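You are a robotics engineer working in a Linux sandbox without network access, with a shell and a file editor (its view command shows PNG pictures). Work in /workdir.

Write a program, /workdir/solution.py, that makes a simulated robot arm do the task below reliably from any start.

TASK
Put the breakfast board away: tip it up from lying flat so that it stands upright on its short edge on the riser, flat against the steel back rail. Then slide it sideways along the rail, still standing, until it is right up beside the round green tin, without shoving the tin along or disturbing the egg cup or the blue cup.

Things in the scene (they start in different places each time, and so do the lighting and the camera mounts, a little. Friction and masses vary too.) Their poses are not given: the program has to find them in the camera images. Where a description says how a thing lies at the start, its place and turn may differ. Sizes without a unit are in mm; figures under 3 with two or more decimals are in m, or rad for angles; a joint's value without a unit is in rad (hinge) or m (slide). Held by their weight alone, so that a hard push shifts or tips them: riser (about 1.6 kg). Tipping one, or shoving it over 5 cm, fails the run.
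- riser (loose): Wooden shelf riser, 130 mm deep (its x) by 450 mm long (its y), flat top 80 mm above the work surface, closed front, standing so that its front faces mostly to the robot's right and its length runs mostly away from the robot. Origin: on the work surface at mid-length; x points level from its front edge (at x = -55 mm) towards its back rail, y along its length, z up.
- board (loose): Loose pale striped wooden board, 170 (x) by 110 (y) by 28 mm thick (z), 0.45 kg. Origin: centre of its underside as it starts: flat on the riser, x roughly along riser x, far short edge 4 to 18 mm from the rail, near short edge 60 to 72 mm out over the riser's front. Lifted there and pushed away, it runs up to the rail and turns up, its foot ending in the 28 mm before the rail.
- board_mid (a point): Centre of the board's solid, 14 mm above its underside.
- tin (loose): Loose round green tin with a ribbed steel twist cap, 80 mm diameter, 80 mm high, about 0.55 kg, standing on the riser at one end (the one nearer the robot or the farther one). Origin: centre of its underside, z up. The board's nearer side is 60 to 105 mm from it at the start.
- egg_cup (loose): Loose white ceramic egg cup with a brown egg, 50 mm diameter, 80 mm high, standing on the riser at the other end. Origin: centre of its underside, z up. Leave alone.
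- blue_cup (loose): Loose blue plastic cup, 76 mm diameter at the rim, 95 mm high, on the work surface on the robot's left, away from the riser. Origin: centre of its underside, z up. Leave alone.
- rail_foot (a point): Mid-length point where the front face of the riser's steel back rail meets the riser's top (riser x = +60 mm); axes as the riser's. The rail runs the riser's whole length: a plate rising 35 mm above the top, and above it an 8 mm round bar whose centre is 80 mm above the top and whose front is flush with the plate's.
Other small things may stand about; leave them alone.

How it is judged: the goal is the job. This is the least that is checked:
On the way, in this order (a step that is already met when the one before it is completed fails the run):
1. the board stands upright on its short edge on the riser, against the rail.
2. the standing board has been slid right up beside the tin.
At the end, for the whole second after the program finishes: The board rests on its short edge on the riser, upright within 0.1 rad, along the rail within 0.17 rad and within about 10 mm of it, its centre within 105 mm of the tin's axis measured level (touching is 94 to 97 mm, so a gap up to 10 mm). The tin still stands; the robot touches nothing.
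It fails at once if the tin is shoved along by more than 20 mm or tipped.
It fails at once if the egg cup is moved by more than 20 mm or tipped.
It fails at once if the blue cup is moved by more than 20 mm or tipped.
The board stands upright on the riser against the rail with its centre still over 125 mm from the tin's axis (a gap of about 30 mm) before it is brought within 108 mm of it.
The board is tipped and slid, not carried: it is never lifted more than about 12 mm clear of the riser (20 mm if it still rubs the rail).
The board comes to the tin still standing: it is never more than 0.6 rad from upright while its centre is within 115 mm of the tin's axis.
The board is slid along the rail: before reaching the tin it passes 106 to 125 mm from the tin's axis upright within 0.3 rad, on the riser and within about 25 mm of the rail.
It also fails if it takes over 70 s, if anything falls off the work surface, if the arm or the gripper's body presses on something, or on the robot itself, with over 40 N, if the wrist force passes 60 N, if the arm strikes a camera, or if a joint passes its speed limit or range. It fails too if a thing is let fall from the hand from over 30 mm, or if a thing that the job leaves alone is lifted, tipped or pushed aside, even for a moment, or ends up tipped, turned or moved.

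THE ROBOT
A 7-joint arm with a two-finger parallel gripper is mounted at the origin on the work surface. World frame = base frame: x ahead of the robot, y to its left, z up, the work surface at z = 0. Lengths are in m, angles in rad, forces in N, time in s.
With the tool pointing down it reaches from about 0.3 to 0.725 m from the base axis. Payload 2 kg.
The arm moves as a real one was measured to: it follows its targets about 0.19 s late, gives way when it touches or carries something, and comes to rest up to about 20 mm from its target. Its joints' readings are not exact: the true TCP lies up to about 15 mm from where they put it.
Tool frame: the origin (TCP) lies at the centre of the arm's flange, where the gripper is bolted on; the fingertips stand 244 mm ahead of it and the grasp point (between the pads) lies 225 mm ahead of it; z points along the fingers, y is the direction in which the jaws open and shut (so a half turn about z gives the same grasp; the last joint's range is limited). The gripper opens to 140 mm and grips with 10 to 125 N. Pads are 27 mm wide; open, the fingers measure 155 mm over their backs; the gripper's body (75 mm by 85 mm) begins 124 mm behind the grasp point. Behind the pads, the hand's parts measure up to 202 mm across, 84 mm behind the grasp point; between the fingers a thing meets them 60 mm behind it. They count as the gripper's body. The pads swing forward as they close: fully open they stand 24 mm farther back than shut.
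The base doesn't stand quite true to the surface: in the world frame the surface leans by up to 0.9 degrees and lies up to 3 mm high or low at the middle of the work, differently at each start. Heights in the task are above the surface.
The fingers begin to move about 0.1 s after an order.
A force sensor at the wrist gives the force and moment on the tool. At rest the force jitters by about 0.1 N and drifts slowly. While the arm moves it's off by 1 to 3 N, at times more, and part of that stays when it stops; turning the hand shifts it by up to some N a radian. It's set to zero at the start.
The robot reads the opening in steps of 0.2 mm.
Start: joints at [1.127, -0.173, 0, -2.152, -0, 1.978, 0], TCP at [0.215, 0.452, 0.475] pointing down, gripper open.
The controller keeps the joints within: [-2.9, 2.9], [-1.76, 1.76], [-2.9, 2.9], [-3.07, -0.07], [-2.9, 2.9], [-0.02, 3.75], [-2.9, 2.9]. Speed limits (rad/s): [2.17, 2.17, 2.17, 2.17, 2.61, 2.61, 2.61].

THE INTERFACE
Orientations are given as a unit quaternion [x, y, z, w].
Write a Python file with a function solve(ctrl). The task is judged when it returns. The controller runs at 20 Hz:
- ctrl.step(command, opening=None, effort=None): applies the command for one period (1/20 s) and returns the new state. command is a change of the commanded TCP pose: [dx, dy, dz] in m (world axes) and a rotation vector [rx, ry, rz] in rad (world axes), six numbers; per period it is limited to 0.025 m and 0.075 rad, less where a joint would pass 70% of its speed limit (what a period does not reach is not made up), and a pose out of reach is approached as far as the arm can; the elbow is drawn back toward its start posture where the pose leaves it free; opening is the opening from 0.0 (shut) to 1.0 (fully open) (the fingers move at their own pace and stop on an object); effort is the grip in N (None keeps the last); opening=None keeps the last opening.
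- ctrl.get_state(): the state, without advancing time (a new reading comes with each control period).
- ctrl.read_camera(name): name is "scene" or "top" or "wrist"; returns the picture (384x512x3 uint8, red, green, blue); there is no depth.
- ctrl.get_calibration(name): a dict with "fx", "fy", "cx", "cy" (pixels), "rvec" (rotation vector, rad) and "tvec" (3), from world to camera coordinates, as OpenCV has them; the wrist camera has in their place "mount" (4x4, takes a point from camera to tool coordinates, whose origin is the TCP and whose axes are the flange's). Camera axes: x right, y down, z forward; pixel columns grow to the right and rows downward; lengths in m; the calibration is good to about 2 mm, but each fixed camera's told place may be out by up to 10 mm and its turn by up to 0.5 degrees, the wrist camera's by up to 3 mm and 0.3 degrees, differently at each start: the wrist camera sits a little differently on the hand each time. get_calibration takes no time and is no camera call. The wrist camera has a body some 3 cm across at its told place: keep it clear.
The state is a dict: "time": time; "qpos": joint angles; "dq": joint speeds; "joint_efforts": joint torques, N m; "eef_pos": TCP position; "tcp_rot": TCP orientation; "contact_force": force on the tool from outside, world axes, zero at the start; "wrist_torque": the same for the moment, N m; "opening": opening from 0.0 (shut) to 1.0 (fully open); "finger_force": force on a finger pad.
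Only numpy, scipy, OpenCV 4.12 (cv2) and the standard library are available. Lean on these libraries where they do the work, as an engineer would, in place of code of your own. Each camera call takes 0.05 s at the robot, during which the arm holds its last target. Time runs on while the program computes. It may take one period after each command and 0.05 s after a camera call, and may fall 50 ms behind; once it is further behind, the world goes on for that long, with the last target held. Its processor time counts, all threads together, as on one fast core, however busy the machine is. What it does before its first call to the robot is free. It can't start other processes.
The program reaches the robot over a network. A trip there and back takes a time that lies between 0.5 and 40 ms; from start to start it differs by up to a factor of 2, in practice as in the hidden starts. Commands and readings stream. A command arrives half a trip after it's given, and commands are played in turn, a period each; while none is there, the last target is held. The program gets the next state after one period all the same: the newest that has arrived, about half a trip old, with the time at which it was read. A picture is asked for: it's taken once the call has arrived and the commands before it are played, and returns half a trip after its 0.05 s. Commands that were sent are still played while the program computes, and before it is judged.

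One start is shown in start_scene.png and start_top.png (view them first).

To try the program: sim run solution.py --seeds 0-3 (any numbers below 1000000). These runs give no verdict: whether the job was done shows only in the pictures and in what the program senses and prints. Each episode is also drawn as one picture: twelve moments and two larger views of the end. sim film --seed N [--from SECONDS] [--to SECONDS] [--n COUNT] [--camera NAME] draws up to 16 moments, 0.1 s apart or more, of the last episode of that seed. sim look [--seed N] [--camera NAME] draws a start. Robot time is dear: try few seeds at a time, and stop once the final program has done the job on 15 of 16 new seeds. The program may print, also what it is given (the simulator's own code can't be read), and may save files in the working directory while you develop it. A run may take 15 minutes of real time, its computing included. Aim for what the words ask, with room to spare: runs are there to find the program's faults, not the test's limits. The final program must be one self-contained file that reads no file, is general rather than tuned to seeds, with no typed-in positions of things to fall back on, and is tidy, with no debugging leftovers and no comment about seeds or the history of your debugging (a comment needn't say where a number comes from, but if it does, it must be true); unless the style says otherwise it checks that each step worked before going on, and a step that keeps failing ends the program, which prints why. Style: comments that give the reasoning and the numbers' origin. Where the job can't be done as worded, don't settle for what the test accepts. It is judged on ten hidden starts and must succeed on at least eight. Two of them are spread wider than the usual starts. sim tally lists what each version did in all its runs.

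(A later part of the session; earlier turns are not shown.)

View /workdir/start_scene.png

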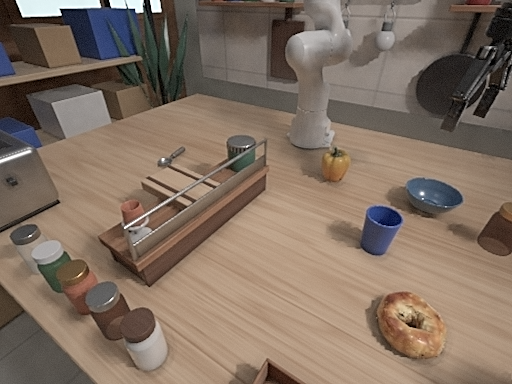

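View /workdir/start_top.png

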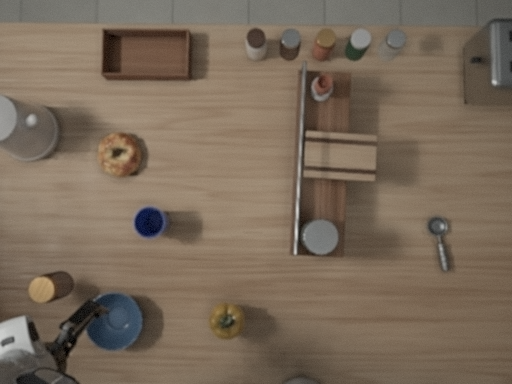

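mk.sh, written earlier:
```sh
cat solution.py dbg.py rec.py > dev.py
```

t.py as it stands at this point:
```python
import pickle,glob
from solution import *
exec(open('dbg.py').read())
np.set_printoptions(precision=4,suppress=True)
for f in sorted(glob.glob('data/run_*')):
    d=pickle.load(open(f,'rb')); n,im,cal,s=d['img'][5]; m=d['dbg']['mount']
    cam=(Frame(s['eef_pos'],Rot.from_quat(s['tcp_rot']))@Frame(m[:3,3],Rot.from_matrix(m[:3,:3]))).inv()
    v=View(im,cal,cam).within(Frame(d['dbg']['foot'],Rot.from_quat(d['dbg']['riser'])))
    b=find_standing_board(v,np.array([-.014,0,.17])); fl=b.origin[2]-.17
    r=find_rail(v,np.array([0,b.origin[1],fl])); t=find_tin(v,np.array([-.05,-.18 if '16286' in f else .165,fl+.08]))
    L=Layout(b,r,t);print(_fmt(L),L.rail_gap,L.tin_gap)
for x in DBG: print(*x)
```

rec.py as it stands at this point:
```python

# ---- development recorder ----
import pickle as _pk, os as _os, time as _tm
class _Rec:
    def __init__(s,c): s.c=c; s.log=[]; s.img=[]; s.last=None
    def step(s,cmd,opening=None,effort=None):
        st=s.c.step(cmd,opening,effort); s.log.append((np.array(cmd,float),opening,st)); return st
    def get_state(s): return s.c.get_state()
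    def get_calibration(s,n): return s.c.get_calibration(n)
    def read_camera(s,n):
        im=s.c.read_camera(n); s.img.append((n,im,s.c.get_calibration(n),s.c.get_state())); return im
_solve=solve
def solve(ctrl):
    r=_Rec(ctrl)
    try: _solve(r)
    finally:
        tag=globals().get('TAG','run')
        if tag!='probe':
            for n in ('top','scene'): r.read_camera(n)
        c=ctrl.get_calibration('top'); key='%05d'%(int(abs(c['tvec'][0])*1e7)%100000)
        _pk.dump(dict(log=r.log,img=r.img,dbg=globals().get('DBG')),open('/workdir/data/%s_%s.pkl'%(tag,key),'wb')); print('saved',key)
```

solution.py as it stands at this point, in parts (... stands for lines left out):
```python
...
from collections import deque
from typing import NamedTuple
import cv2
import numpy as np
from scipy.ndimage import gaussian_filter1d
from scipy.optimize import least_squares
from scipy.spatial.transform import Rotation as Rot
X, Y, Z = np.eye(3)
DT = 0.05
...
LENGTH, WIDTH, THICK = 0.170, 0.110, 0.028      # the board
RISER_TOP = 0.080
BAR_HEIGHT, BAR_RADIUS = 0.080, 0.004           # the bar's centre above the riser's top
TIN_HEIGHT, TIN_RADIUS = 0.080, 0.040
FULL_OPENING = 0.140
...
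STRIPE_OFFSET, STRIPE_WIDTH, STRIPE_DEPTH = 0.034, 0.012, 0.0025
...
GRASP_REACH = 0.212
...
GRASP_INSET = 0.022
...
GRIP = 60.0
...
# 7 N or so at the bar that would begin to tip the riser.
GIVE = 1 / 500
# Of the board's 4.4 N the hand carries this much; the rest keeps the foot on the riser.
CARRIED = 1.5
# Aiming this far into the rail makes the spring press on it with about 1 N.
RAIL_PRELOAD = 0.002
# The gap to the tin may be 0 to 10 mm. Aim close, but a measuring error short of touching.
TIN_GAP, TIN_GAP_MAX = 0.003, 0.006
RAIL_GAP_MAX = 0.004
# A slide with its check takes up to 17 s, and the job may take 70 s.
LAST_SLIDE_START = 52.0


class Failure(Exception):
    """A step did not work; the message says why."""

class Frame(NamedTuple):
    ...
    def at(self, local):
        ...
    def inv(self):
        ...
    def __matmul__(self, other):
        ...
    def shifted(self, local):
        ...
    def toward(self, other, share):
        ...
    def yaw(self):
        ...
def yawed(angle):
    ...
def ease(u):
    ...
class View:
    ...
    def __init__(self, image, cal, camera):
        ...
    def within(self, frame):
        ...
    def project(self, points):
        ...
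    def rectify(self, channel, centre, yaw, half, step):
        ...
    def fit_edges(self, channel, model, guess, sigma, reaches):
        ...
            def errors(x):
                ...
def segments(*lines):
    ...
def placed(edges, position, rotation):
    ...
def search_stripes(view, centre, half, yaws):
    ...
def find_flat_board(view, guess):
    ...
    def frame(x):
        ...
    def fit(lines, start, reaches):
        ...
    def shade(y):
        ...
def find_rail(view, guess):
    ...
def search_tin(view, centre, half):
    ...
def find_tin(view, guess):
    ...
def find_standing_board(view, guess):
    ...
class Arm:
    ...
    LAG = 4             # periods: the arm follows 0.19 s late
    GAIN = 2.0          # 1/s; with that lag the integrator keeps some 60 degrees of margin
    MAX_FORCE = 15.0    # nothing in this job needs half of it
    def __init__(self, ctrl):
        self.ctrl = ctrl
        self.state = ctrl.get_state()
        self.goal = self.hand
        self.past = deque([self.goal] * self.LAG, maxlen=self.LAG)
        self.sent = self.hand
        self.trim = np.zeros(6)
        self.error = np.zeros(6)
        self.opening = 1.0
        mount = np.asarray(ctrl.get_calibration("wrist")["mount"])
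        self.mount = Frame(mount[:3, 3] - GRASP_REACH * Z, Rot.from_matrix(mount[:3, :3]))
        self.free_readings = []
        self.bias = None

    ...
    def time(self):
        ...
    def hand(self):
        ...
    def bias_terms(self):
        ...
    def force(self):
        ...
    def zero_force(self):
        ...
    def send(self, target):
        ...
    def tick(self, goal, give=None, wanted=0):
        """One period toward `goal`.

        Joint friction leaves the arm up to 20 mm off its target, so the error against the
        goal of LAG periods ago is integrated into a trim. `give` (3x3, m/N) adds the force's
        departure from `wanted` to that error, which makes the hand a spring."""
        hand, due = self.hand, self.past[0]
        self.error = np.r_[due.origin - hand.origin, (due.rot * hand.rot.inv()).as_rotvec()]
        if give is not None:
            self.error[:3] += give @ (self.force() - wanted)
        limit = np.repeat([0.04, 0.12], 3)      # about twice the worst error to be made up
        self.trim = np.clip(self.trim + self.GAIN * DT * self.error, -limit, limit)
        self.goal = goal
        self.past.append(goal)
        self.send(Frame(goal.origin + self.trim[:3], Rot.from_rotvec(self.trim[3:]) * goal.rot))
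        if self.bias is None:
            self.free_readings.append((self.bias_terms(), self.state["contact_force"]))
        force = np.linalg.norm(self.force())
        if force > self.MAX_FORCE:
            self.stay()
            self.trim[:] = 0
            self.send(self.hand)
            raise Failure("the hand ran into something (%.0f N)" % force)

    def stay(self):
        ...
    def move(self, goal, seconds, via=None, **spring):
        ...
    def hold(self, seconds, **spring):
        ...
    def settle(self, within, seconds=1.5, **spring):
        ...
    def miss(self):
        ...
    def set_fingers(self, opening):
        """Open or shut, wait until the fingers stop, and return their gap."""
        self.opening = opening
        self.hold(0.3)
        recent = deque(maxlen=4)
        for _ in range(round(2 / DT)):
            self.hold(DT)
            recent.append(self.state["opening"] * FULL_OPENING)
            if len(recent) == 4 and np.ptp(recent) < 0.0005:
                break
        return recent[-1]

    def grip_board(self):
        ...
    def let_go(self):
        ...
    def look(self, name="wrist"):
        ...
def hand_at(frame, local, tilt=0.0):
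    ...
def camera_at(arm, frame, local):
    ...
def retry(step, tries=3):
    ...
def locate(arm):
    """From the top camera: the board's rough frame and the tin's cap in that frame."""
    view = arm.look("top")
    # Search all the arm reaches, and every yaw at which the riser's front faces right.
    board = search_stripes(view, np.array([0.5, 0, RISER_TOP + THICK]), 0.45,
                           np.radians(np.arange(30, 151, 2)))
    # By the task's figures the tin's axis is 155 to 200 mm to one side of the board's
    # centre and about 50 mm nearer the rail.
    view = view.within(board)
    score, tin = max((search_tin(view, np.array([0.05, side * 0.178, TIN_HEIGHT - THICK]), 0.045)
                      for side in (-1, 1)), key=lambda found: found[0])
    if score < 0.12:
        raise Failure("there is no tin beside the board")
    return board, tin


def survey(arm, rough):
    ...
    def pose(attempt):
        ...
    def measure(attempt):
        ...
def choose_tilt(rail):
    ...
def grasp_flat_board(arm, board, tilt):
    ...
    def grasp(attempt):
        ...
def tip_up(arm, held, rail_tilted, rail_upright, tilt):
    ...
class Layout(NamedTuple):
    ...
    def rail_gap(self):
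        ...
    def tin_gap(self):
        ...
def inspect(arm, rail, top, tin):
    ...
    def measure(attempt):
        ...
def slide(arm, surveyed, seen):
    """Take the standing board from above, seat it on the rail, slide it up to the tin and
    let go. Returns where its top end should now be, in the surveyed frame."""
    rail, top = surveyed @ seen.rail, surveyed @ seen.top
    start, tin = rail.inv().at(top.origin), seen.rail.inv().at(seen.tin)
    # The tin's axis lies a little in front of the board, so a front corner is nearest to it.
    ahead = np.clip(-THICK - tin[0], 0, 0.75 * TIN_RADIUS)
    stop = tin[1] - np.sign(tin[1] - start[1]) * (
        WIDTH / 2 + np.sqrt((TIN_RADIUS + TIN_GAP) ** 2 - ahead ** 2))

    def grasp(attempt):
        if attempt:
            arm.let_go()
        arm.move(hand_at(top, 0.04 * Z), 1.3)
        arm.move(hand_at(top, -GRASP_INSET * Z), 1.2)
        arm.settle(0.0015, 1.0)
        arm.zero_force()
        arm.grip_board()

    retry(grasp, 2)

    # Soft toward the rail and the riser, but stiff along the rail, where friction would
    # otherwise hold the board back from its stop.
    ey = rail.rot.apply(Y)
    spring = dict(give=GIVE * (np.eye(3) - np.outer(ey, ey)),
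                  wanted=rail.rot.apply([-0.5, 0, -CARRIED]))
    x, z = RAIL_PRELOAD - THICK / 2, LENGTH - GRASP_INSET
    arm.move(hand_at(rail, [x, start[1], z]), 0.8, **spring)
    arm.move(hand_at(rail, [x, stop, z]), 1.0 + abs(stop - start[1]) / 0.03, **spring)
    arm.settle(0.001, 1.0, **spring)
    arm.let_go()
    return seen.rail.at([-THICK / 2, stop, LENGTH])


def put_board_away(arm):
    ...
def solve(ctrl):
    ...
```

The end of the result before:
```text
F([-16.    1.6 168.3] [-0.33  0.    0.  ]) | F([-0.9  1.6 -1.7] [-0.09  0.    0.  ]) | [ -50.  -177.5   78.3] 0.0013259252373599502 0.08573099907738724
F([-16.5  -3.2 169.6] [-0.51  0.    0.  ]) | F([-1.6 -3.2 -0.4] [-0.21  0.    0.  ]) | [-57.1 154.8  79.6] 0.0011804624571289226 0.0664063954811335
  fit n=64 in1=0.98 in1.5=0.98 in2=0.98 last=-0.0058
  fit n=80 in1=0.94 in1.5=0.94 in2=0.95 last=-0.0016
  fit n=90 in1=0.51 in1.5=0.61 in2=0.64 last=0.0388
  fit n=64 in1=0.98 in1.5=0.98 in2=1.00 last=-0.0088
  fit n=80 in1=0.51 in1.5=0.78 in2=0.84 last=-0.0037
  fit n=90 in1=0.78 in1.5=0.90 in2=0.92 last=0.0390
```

```bash
cd /workdir; sed -i 's/0, 0.75 \* TIN_RADIUS/0, 0.9 * TIN_RADIUS/' solution.py; mkdir -p old; mv data/run_* old/; sh mk.sh; sim run dev.py --seeds 0-3
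cat > show.py <<'E'
import pickle,glob,sys,cv2,numpy as np
np.set_printoptions(precision=2,suppress=True,linewidth=200)
rows=[]
import os
for f in sorted(glob.glob('data/run_*'),key=os.path.getmtime):
    d=pickle.load(open(f,'rb')); print(f)
    if len(sys.argv)>1:
        for x in d['dbg']: print(' ',*x)
    Q=np.array([l[2]['qpos'] for l in d['log']]);print('  q',Q.min(0),Q.max(0))
    w=[i[1][...,::-1] for i in d['img'] if i[0]=='wrist']
    rows.append(np.hstack([w[0][:260],w[-2][:260],w[-1][:260],d['img'][-1][1][60:320,:,::-1]]))
cv2.imwrite('m.png',np.vstack(rows))
E
python3 show.py v
```

View /workdir/m.png

```text
seed 0: ran (43.58 s, 0.33 s of it while the program computed)
  peaks (forces smoothed over 0.04 s; joint_speed as a share of its limit): {'wrist_N': 5.45, 'joint_speed': 0.44}
  printed:
    at 27 s the board stands 2.3 mm from the rail and 85.6 mm from the tin
    at 42 s the board stands -0.3 mm from the rail and 2.6 mm from the tin
    done
    saved 16286
seed 1: ran (42.57 s, 0.33 s of it while the program computed)
  peaks (forces smoothed over 0.04 s; joint_speed as a share of its limit): {'wrist_N': 7.85, 'joint_speed': 0.35}
  printed:
    at 27 s the board stands 3.6 mm from the rail and 63.2 mm from the tin
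    at 41 s the board stands -0.3 mm from the rail and 2.1 mm from the tin
    done
    saved 64586
seed 2: ran (42.52 s, 0.27 s of it while the program computed)
  peaks (forces smoothed over 0.04 s; joint_speed as a share of its limit): {'wrist_N': 6.72, 'joint_speed': 0.4}
  printed:
    at 26 s the board stands 1.5 mm from the rail and 82.2 mm from the tin
    at 41 s the board stands 0.8 mm from the rail and 1.3 mm from the tin
    done
    saved 88420
seed 3: ran (41.74 s, 0.3 s of it while the program computed)
  peaks (forces smoothed over 0.04 s; joint_speed as a share of its limit): {'wrist_N': 6.62, 'joint_speed': 0.43}
  printed:
    at 27 s the board stands 1.6 mm from the rail and 48.3 mm from the tin
    at 40 s the board stands -0.3 mm from the rail and 2.1 mm from the tin
    done
    saved 68474
seed 0 drawn, picture: /workdir/pics/film_10_0.png
seed 1 drawn, picture: /workdir/pics/film_10_1.png
seed 2 drawn, picture: /workdir/pics/film_10_2.png
seed 3 drawn, picture: /workdir/pics/film_10_3.png
4 run
data/run_68474.pkl
  search_tin 297.9 | [  46. -142.   52.]
  search_tin 69.1 | [ 92. 190.  52.]
  locate F([476.2  20.4 108. ] [76.  0.  0.]) | [  46. -142.   52.]
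    fit n=80 in1=1.00 in1.5=1.00 in2=1.00 last=-0.0067
    fit n=92 in1=1.00 in1.5=1.00 in2=1.00 last=-0.0430
    fit n=80 in1=1.00 in1.5=1.00 in2=1.00 last=0.0477
  survey F([480.5  15.7 112.3] [74.28 -0.3  -2.46]) | F([ 98.8   0.3 -28. ] [2.73 0.   0.  ])
  choose_tilt 1047.2
    fit n=80 in1=0.94 in1.5=0.94 in2=0.94 last=-0.0014
    fit n=92 in1=1.00 in1.5=1.00 in2=1.00 last=0.0057
    fit n=80 in1=1.00 in1.5=1.00 in2=1.00 last=-0.0239
    fit n=92 in1=1.00 in1.5=1.00 in2=1.00 last=-0.0007
  grasp_flat_board F([471.3  14.6 104.7] [75.15  0.52  0.33]) | F([472.7  16.8 105.4] [ 7.47e+01  4.00e-01 -4.00e-02]) | 1.8
    fit n=64 in1=0.97 in1.5=0.97 in2=0.98 last=-0.0018
    fit n=80 in1=0.90 in1.5=0.94 in2=0.94 last=-0.0046
  search_tin 399.9 | [ -53.6 -139.6   79.6]
    fit n=90 in1=0.86 in1.5=0.96 in2=0.99 last=0.0385
  inspect F([-15.4  -1.7 169.6] [-0.1  0.   0. ]) | F([ 0.1 -1.7 -0.4] [-0.26  0.    0.  ]) | [ -55.  -141.2   79.6]
  slide [-14.1 -52.5 169.6]
    fit n=64 in1=1.00 in1.5=1.00 in2=1.00 last=-0.0097
    fit n=80 in1=0.72 in1.5=0.75 in2=0.76 last=-0.0046
  search_tin 444.9 | [ -53.  -141.2   78.3]
    fit n=90 in1=0.87 in1.5=0.96 in2=0.98 last=0.0386
  inspect F([-13.  -54.6 168.3] [-0.55  0.    0.  ]) | F([  0.4 -54.6  -1.7] [-0.26  0.    0.  ]) | [ -54.6 -141.7   78.3]
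  q [-0.75 -0.41 -0.56 -2.45 -0.45  1.62 -0.  ] [ 1.13  0.37  0.37 -1.77  0.99  2.19  2.4 ]
data/run_16286.pkl
  search_tin 298.6 | [  38. -178.   52.]
  search_tin 61.2 | [ 38. 160.  52.]
  locate F([518.9 -11.4 108. ] [64.  0.  0.]) | [  38. -178.   52.]
    fit n=80 in1=0.99 in1.5=0.99 in2=0.99 last=-0.0086
    fit n=92 in1=1.00 in1.5=1.00 in2=1.00 last=-0.0230
    fit n=80 in1=1.00 in1.5=1.00 in2=1.00 last=-0.0315
  survey F([515.3 -25.1 118.4] [64.14 -0.27 -1.32]) | F([ 94.2  -0.1 -28. ] [-1.8  0.   0. ])
  choose_tilt 1047.2
    fit n=80 in1=0.93 in1.5=0.94 in2=0.94 last=-0.0018
    fit n=92 in1=1.00 in1.5=1.00 in2=1.00 last=0.0188
    fit n=80 in1=0.99 in1.5=1.00 in2=1.00 last=0.0013
    fit n=92 in1=1.00 in1.5=1.00 in2=1.00 last=0.0154
  grasp_flat_board F([507.2 -24.9 109.2] [65.18  0.55  1.08]) | F([509.7 -23.8 109.8] [65.26  0.63  0.88]) | 1.2
    fit n=64 in1=0.94 in1.5=0.98 in2=1.00 last=-0.0120
    fit n=80 in1=0.93 in1.5=0.93 in2=0.94 last=-0.0032
  search_tin 421.0 | [ -48.5 -179.6   78.5]
    fit n=90 in1=0.91 in1.5=0.96 in2=0.96 last=0.0385
  inspect F([-16.1  -1.7 168.5] [-0.69  0.    0.  ]) | F([-0.3 -1.7 -1.5] [-0.18  0.    0.  ]) | [ -49.4 -180.7   78.5]
  slide [-14.6 -88.1 168.5]
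    fit n=64 in1=1.00 in1.5=1.00 in2=1.00 last=-0.0060
    fit n=80 in1=0.72 in1.5=0.76 in2=0.82 last=-0.0041
  search_tin 543.3 | [ -49.4 -180.7   76.7]
    fit n=90 in1=0.94 in1.5=0.98 in2=0.99 last=0.0387
  inspect F([-13.5 -89.7 166.7] [-0.34  0.    0.  ]) | F([  0.  -89.8  -3.3] [-0.23  0.    0.  ]) | [ -49.  -181.6   76.7]
  q [-0.8  -0.38 -0.5  -2.42 -0.41  1.56 -0.  ] [ 1.13  0.33  0.31 -1.46  1.06  2.24  2.46]
data/run_64586.pkl
  search_tin 71.8 | [  96. -156.   52.]
  search_tin 382.6 | [ 32. 156.  52.]
  locate F([611.5 132.5 108. ] [86.  0.  0.]) | [ 32. 156.  52.]
    fit n=80 in1=1.00 in1.5=1.00 in2=1.00 last=-0.0219
    fit n=92 in1=1.00 in1.5=1.00 in2=1.00 last=-0.0186
    fit n=80 in1=0.61 in1.5=0.96 in2=1.00 last=0.0144
  survey F([623.1 104.7 116.6] [85.6   0.75 -1.07]) | F([ 96.1   0.1 -28. ] [0.83 0.   0.  ])
  choose_tilt 1047.2
    fit n=80 in1=0.97 in1.5=0.97 in2=0.99 last=-0.0057
    fit n=92 in1=1.00 in1.5=1.00 in2=1.00 last=0.0278
    fit n=80 in1=0.99 in1.5=0.99 in2=0.99 last=-0.0068
    fit n=92 in1=1.00 in1.5=1.00 in2=1.00 last=0.0203
  grasp_flat_board F([616.5 104.1 105.3] [86.42  1.41  1.6 ]) | F([615.8 107.3 106.6] [85.65  1.46  1.16]) | 3.8
    fit n=64 in1=0.91 in1.5=0.97 in2=0.98 last=-0.0146
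    fit n=80 in1=0.65 in1.5=0.90 in2=0.95 last=-0.0020
  search_tin 454.4 | [-53.9 152.8  78.7]
    fit n=90 in1=0.89 in1.5=0.97 in2=0.98 last=0.0390
  inspect F([-16.8  -0.8 168.7] [-0.84  0.    0.  ]) | F([ 0.1 -0.8 -1.3] [-0.11  0.    0.  ]) | [-55.5 154.4  78.7]
  slide [-13.7  66.6 168.7]
    fit n=64 in1=0.89 in1.5=0.94 in2=0.97 last=-0.0046
    fit n=80 in1=0.59 in1.5=0.70 in2=0.79 last=-0.0036
  search_tin 469.6 | [-55.5 154.4  80.6]
    fit n=90 in1=0.94 in1.5=1.00 in2=1.00 last=0.0390
  inspect F([-14.   67.  170.6] [-0.27  0.    0.  ]) | F([-0.3 67.   0.6] [-0.2  0.   0. ]) | [-55.2 154.   80.6]
  q [-0.61 -0.2  -0.23 -2.17 -0.41  1.48 -0.  ] [ 1.13  0.66  0.31 -1.14  0.94  2.08  2.15]
data/run_88420.pkl
  search_tin 281.4 | [  54. -180.   52.]
  search_tin 82.6 | [ 86. 176.  52.]
  locate F([ 479.7 -131.9  108. ] [62.  0.  0.]) | [  54. -180.   52.]
    fit n=80 in1=1.00 in1.5=1.00 in2=1.00 last=-0.0160
    fit n=92 in1=1.00 in1.5=1.00 in2=1.00 last=-0.0274
    fit n=80 in1=0.99 in1.5=1.00 in2=1.00 last=0.0627
  survey F([ 472.7 -146.1  111.3] [60.47  0.   -1.57]) | F([ 95.2   0.2 -28. ] [3.59 0.   0.  ])
  choose_tilt 1047.2
    fit n=80 in1=0.90 in1.5=0.94 in2=0.95 last=0.0002
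    fit n=92 in1=0.97 in1.5=0.99 in2=1.00 last=0.0168
    fit n=80 in1=0.81 in1.5=0.91 in2=0.99 last=0.0078
    fit n=92 in1=0.90 in1.5=0.93 in2=1.00 last=0.0168
  grasp_flat_board F([ 464.9 -143.9  102.5] [61.23  0.72  0.96]) | F([ 467.  -141.9  102.8] [60.75  0.77  0.96]) | 1.4
    fit n=64 in1=0.89 in1.5=0.92 in2=0.95 last=-0.0008
    fit n=80 in1=0.54 in1.5=0.74 in2=0.95 last=-0.0026
  search_tin 402.3 | [ -48.4 -177.2   79.7]
    fit n=90 in1=0.84 in1.5=0.92 in2=0.98 last=0.0384
  inspect F([-14.4  -0.9 169.7] [-0.05  0.    0.  ]) | F([ 1.  -0.9 -0.3] [-0.15  0.    0.  ]) | [ -47.4 -176.6   79.7]
  slide [-13.2 -83.6 169.7]
    fit n=64 in1=0.92 in1.5=0.92 in2=0.97 last=-0.0051
    fit n=80 in1=0.54 in1.5=0.75 in2=0.89 last=-0.0034
  search_tin 508.0 | [ -47.4 -176.6   77.3]
    fit n=90 in1=0.89 in1.5=0.93 in2=0.96 last=0.0386
  inspect F([-13.  -85.7 167.3] [-0.29  0.    0.  ]) | F([  1.7 -85.8  -2.7] [-0.19  0.    0.  ]) | [ -46.4 -177.2   77.3]
  q [-1.1  -0.53 -0.46 -2.48 -0.48  1.58 -0.  ] [ 1.13  0.45  0.34 -1.53  0.94  2.14  2.3 ]
```

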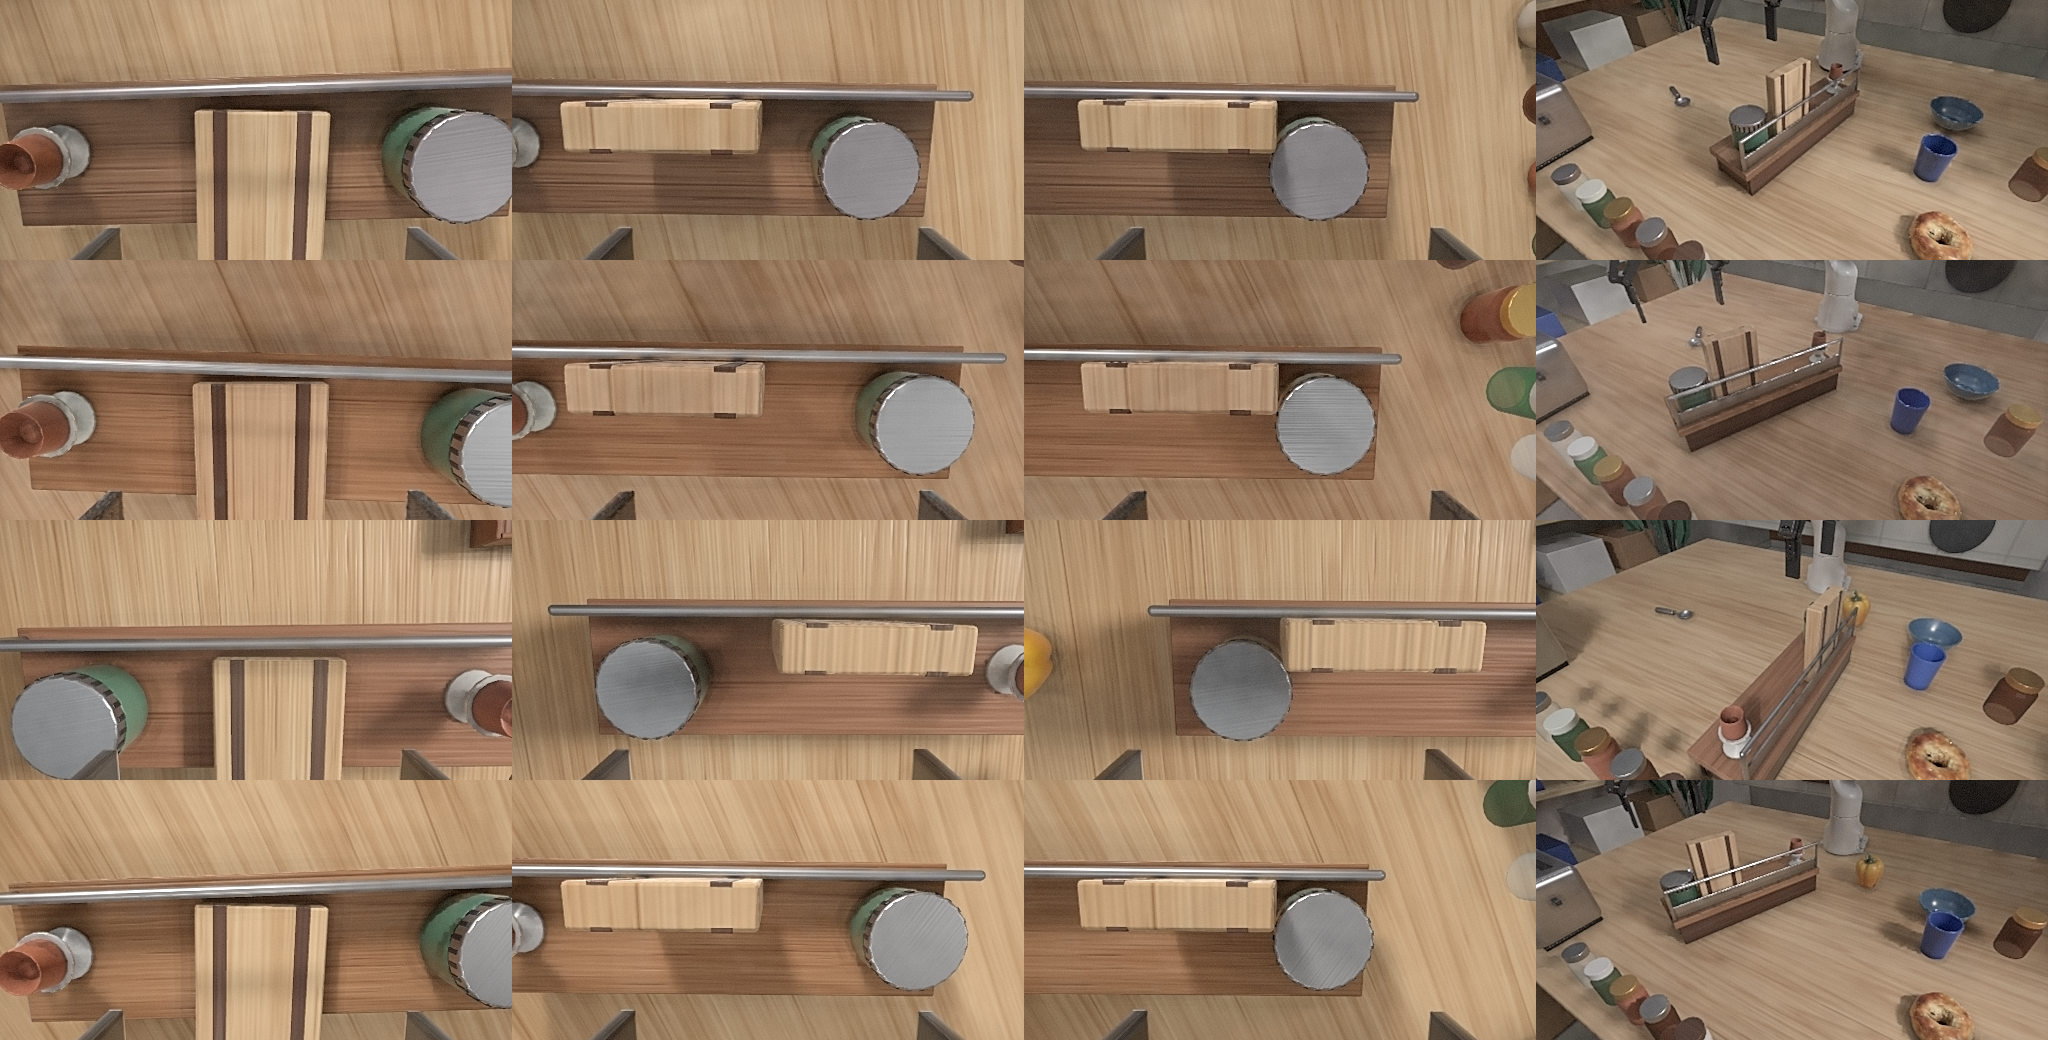

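```bash
cd /workdir; cat > tr.py <<'E'
import pickle,glob,sys,cv2,numpy as np,os
from scipy.spatial.transform import Rotation as Rot
rows=[]
for f in sorted(glob.glob('data/run_*'),key=os.path.getmtime):
    d=pickle.load(open(f,'rb'));S=[l[2] for l in d['log']]
    t=np.array([s['time'] for s in S]);Rr=Rot.from_quat([s['tcp_rot'] for s in S]);R=Rr.as_matrix();F=np.array([s['contact_force'] for s in S])
    op=np.array([s['opening'] for s in S]);free=op>.95
    A=np.concatenate([R,np.tile(np.eye(3),(len(S),1,1))],2)
    x=np.linalg.lstsq(A[free].reshape(-1,6),F[free].ravel(),rcond=None)[0]
    ey=R[-1][:,1];ex=np.cross(ey,[0,0,1]);B=np.array([ex,ey,[0,0,1]]); r=(F-A@x)@B.T
    P=(np.array([s['eef_pos'] for s in S])+Rr.apply([0,0,.212]))@B.T
    k=np.where(~free)[0][-1]; P=(P-P[k-2])*1e3
    im=np.full((240,1800,3),255,np.uint8)
    for g in range(-8,9,2): cv2.line(im,(0,120-g*14),(1800,120-g*14),(150,150,150) if g==0 else (230,230,230),1)
    X=((t-10)*52).astype(int)
    for j,c in enumerate([(0,0,255),(0,160,0),(255,0,0)]): cv2.polylines(im,[np.c_[X,(120-r[:,j]*14).astype(int)]],False,c,1)
    cv2.polylines(im,[np.c_[X,(120-np.clip(P[:,1],-9,9)*14).astype(int)]],False,(0,0,0),1)
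    cv2.polylines(im,[np.c_[X,(235-op*20).astype(int)]],False,(200,0,200),1); cv2.putText(im,f,(5,15),0,.5,(0,0,0))
    rows.append(im)
cv2.imwrite('f.png',np.vstack(rows[-8:]))
E
python3 tr.py
```

View /workdir/f.png

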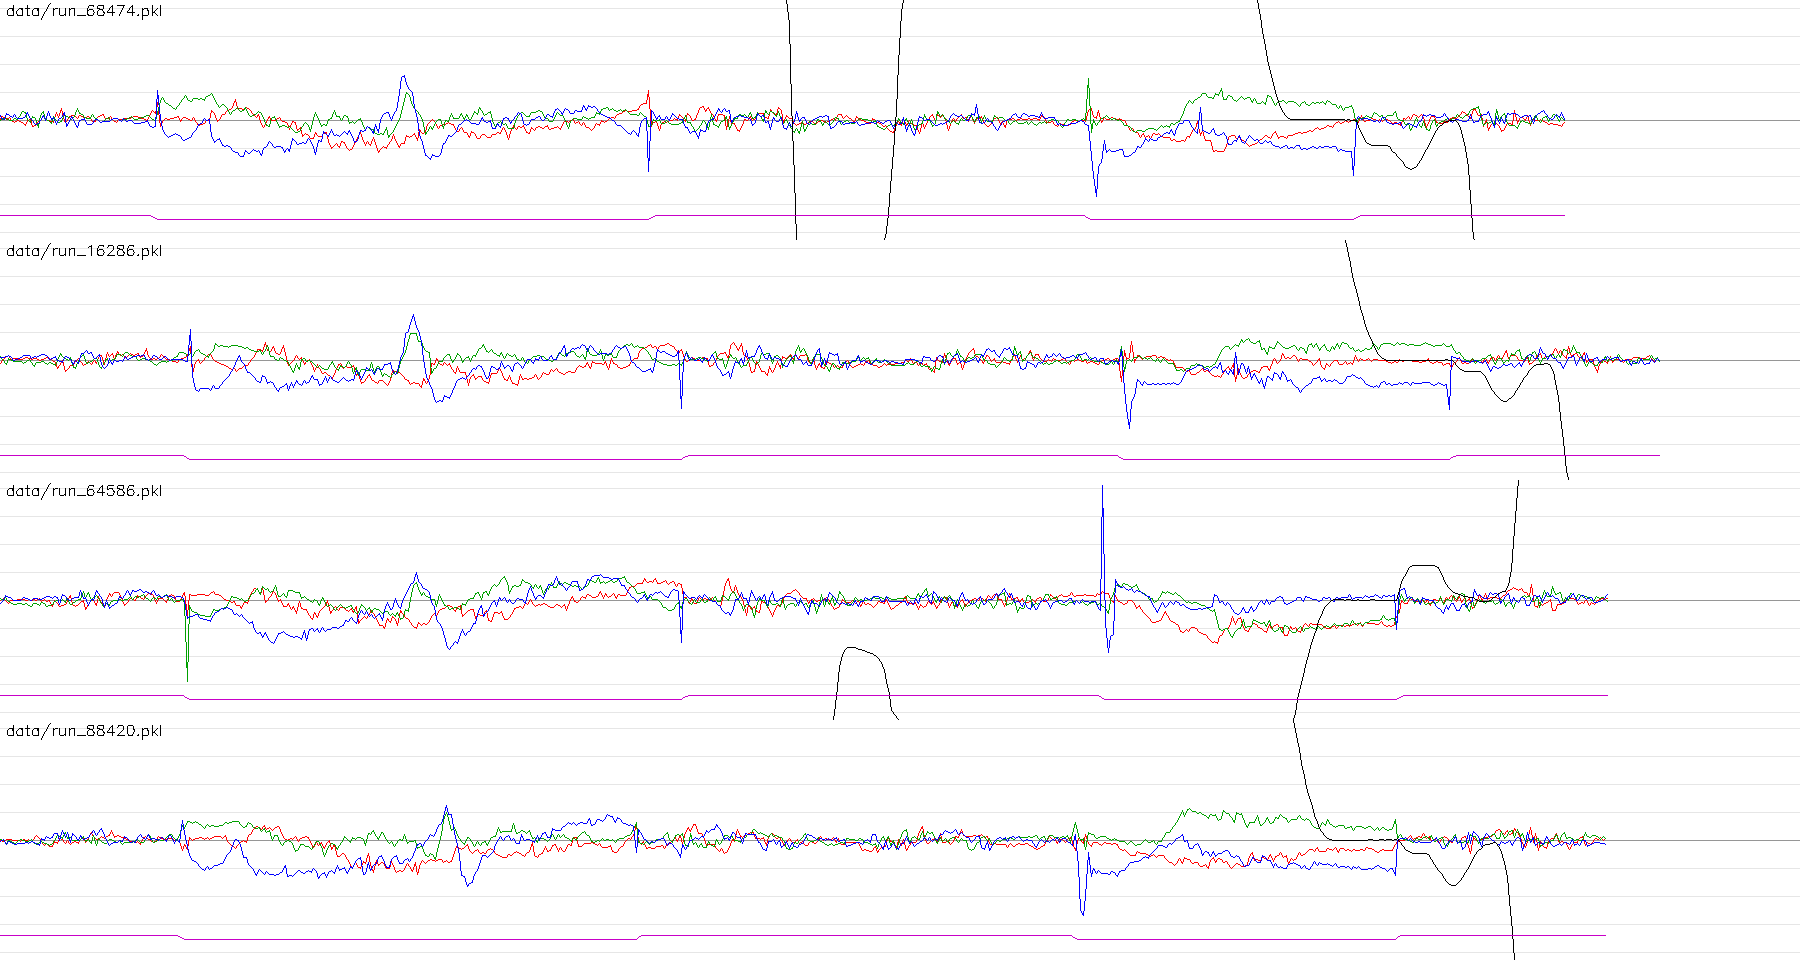

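```bash
cd /workdir; python3 - <<'E'
s=open('solution.py').read()
def rep(a,b):
    global s
    assert s.count(a)==1,a
    s=s.replace(a,b)
rep('''        """Open or shut, wait until the fingers stop, and return their gap."""
        self.opening = opening
        self.hold(0.3)
''','''        """Open or shut, wait until the fingers stop, and return their gap.

        At their own pace they would knock the board, so the order is eased across the
        opening at which they meet or leave it."""
        inside = (WIDTH - 0.01) / FULL_OPENING
        for self.opening in np.linspace(max(self.opening, inside), max(opening, inside), 16):
            self.hold(DT)
        self.opening = opening
        self.hold(0.2)
''')
rep('''        force = np.linalg.norm(self.force())
        if force > self.MAX_FORCE:
''','''        self.loads.append(np.linalg.norm(self.force()))
        if min(self.loads) > self.MAX_FORCE:
''')
rep('''(%.0f N)" % force)''','''(%.0f N)" % self.loads[-1])''')
rep('''        self.free_readings = []
''','''        self.loads = deque([0.0], maxlen=2)     # one high reading alone is not a collision
        self.free_readings = []
''')
rep('''    # By the task's figures the tin's axis is 155 to 200 mm to one side of the board's
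    # centre and about 50 mm nearer the rail.
''','''    # The tin's axis is sought 115 to 235 mm to either side of the board's centre (a gap of
    # 20 to 140 mm), round a line 45 mm nearer the rail.
''')
rep("np.array([0.05, side * 0.178, TIN_HEIGHT - THICK]), 0.045)","np.array([0.045, side * 0.175, TIN_HEIGHT - THICK]), 0.06)")
rep("TIN_GAP, TIN_GAP_MAX = 0.003, 0.006","TIN_GAP, TIN_GAP_MAX = 0.0035, 0.006")
rep("takes up to 17 s","takes up to 19 s");rep("= 52.0","= 50.0")
open('solution.py','w').write(s)
s=open('rec.py').read()
s=s.replace("    try: _solve(r)","    r.read_camera('scene')\n    try: _solve(r)");open('rec.py','w').write(s)
E
for s in $(seq 16 135); do p=$(sim look --seed $s --camera top | awk '{print $2}'); mv $p data/top_$s.png; done
cat > t.py <<'E'
import pickle
import solution as S
from solution import *
c=pickle.load(open('data/p0_0_875.pkl','rb'))['top_cal']
sc=[];f=S.search_tin
def g(*a):
    r=f(*a);sc.append(r[0]);return r
S.search_tin=g
class A:
    def look(s,n): return View(im,c,Frame(c['tvec'],Rot.from_rotvec(c['rvec'])))
T=[]
for i in range(136):
    im=cv2.imread(f'data/top_{i}.png')[...,::-1]
    try: b,t=locate(A())
    except Failure as e: print(i,e);continue
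    r=b.shifted([.096,0,-.028]); e=r.at([.1,0,0])
    T.append([i,*b.origin[:2]*1e3,np.degrees(b.yaw),*t[:2]*1e3,max(sc[-2:])*100,min(sc[-2:])*100,np.degrees(choose_tilt(r)),100*(np.arctan2(e[1],e[0])+np.pi-b.yaw),np.hypot(*r.origin[:2])*1e3,np.hypot(*b.at([.08,t[1]-np.sign(t[1])*.09,0])[:2])*1e3,abs(t[1])*1e3])
T=np.array(T);np.set_printoptions(precision=0,suppress=True,linewidth=200)
for j,n in enumerate('seed x y yaw tinx tiny best other tilt j7 r rend dist'.split()):
    o=T[:,j].argsort();print(n,T[o[:3],j],T[o[:3],0],T[o[-3:],j],T[o[-3:],0])
M=np.array([cv2.imread(f'data/top_{i}.png') for i in range(136)]).astype(float)
cv2.imwrite('m.png',cv2.resize(np.hstack([M.min(0),M.std(0)*6]),None,fx=1.5,fy=1.5))
E
python3 t.py
```

View /workdir/m.png

```text
seed [0. 1. 2.] [0. 1. 2.] [133. 134. 135.] [133. 134. 135.]
x [465. 466. 467.] [ 8. 58. 79.] [632. 636. 648.] [ 76.  41. 118.]
y [-192. -179. -173.] [ 22.  17. 114.] [130. 154. 169.] [58. 84.  8.]
yaw [60. 60. 60.] [ 2. 11. 52.] [92. 92. 92.] [126.  35.  60.]
tinx [25. 27. 27.] [98.  9. 75.] [61. 61. 63.] [108.  24.  49.]
tiny [-195. -195. -193.] [101.  82. 131.] [191. 191. 191.] [29. 15. 16.]
best [20. 21. 23.] [100.  68.  40.] [41. 42. 42.] [29. 89. 87.]
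other [4. 4. 4.] [40. 63. 79.] [12. 13. 14.] [114.  31.  16.]
tilt [60. 60. 60.] [0. 1. 2.] [72. 74. 74.] [ 84. 118.  18.]
j7 [158. 164. 171.] [60. 35. 22.] [247. 253. 253.] [15. 21. 58.]
r [486. 493. 495.] [ 35. 127.  48.] [678. 687. 709.] [ 41.  84. 118.]
rend [498. 500. 500.] [132.  28. 129.] [694. 702. 716.] [ 56. 106.  82.]
dist [117. 127. 131.] [99. 47. 93.] [193. 195. 195.] [131. 101.  82.]
[ WARN:0@24.340] global loadsave.cpp:1063 imwrite_ Unsupported depth image for selected encoder is fallbacked to CV_8U.
```

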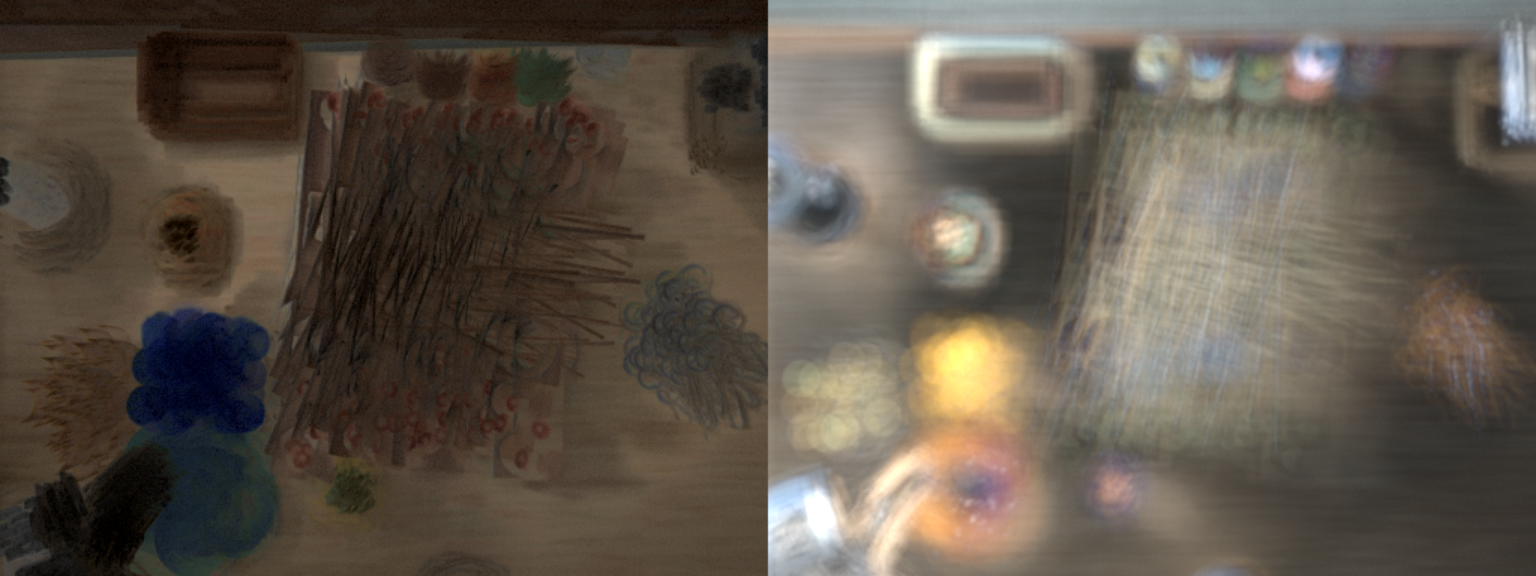

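```bash
cd /workdir; python3 -c "
import cv2,numpy as np
im=[cv2.resize(cv2.imread(f'data/top_{i}.png')[30:330,130:430],None,fx=2,fy=2,interpolation=cv2.INTER_CUBIC) for i in (99,47,93,16,100,118)]
cv2.imwrite('m.png',np.vstack([np.hstack(im[:3]),np.hstack(im[3:])]))"
```

View /workdir/m.png

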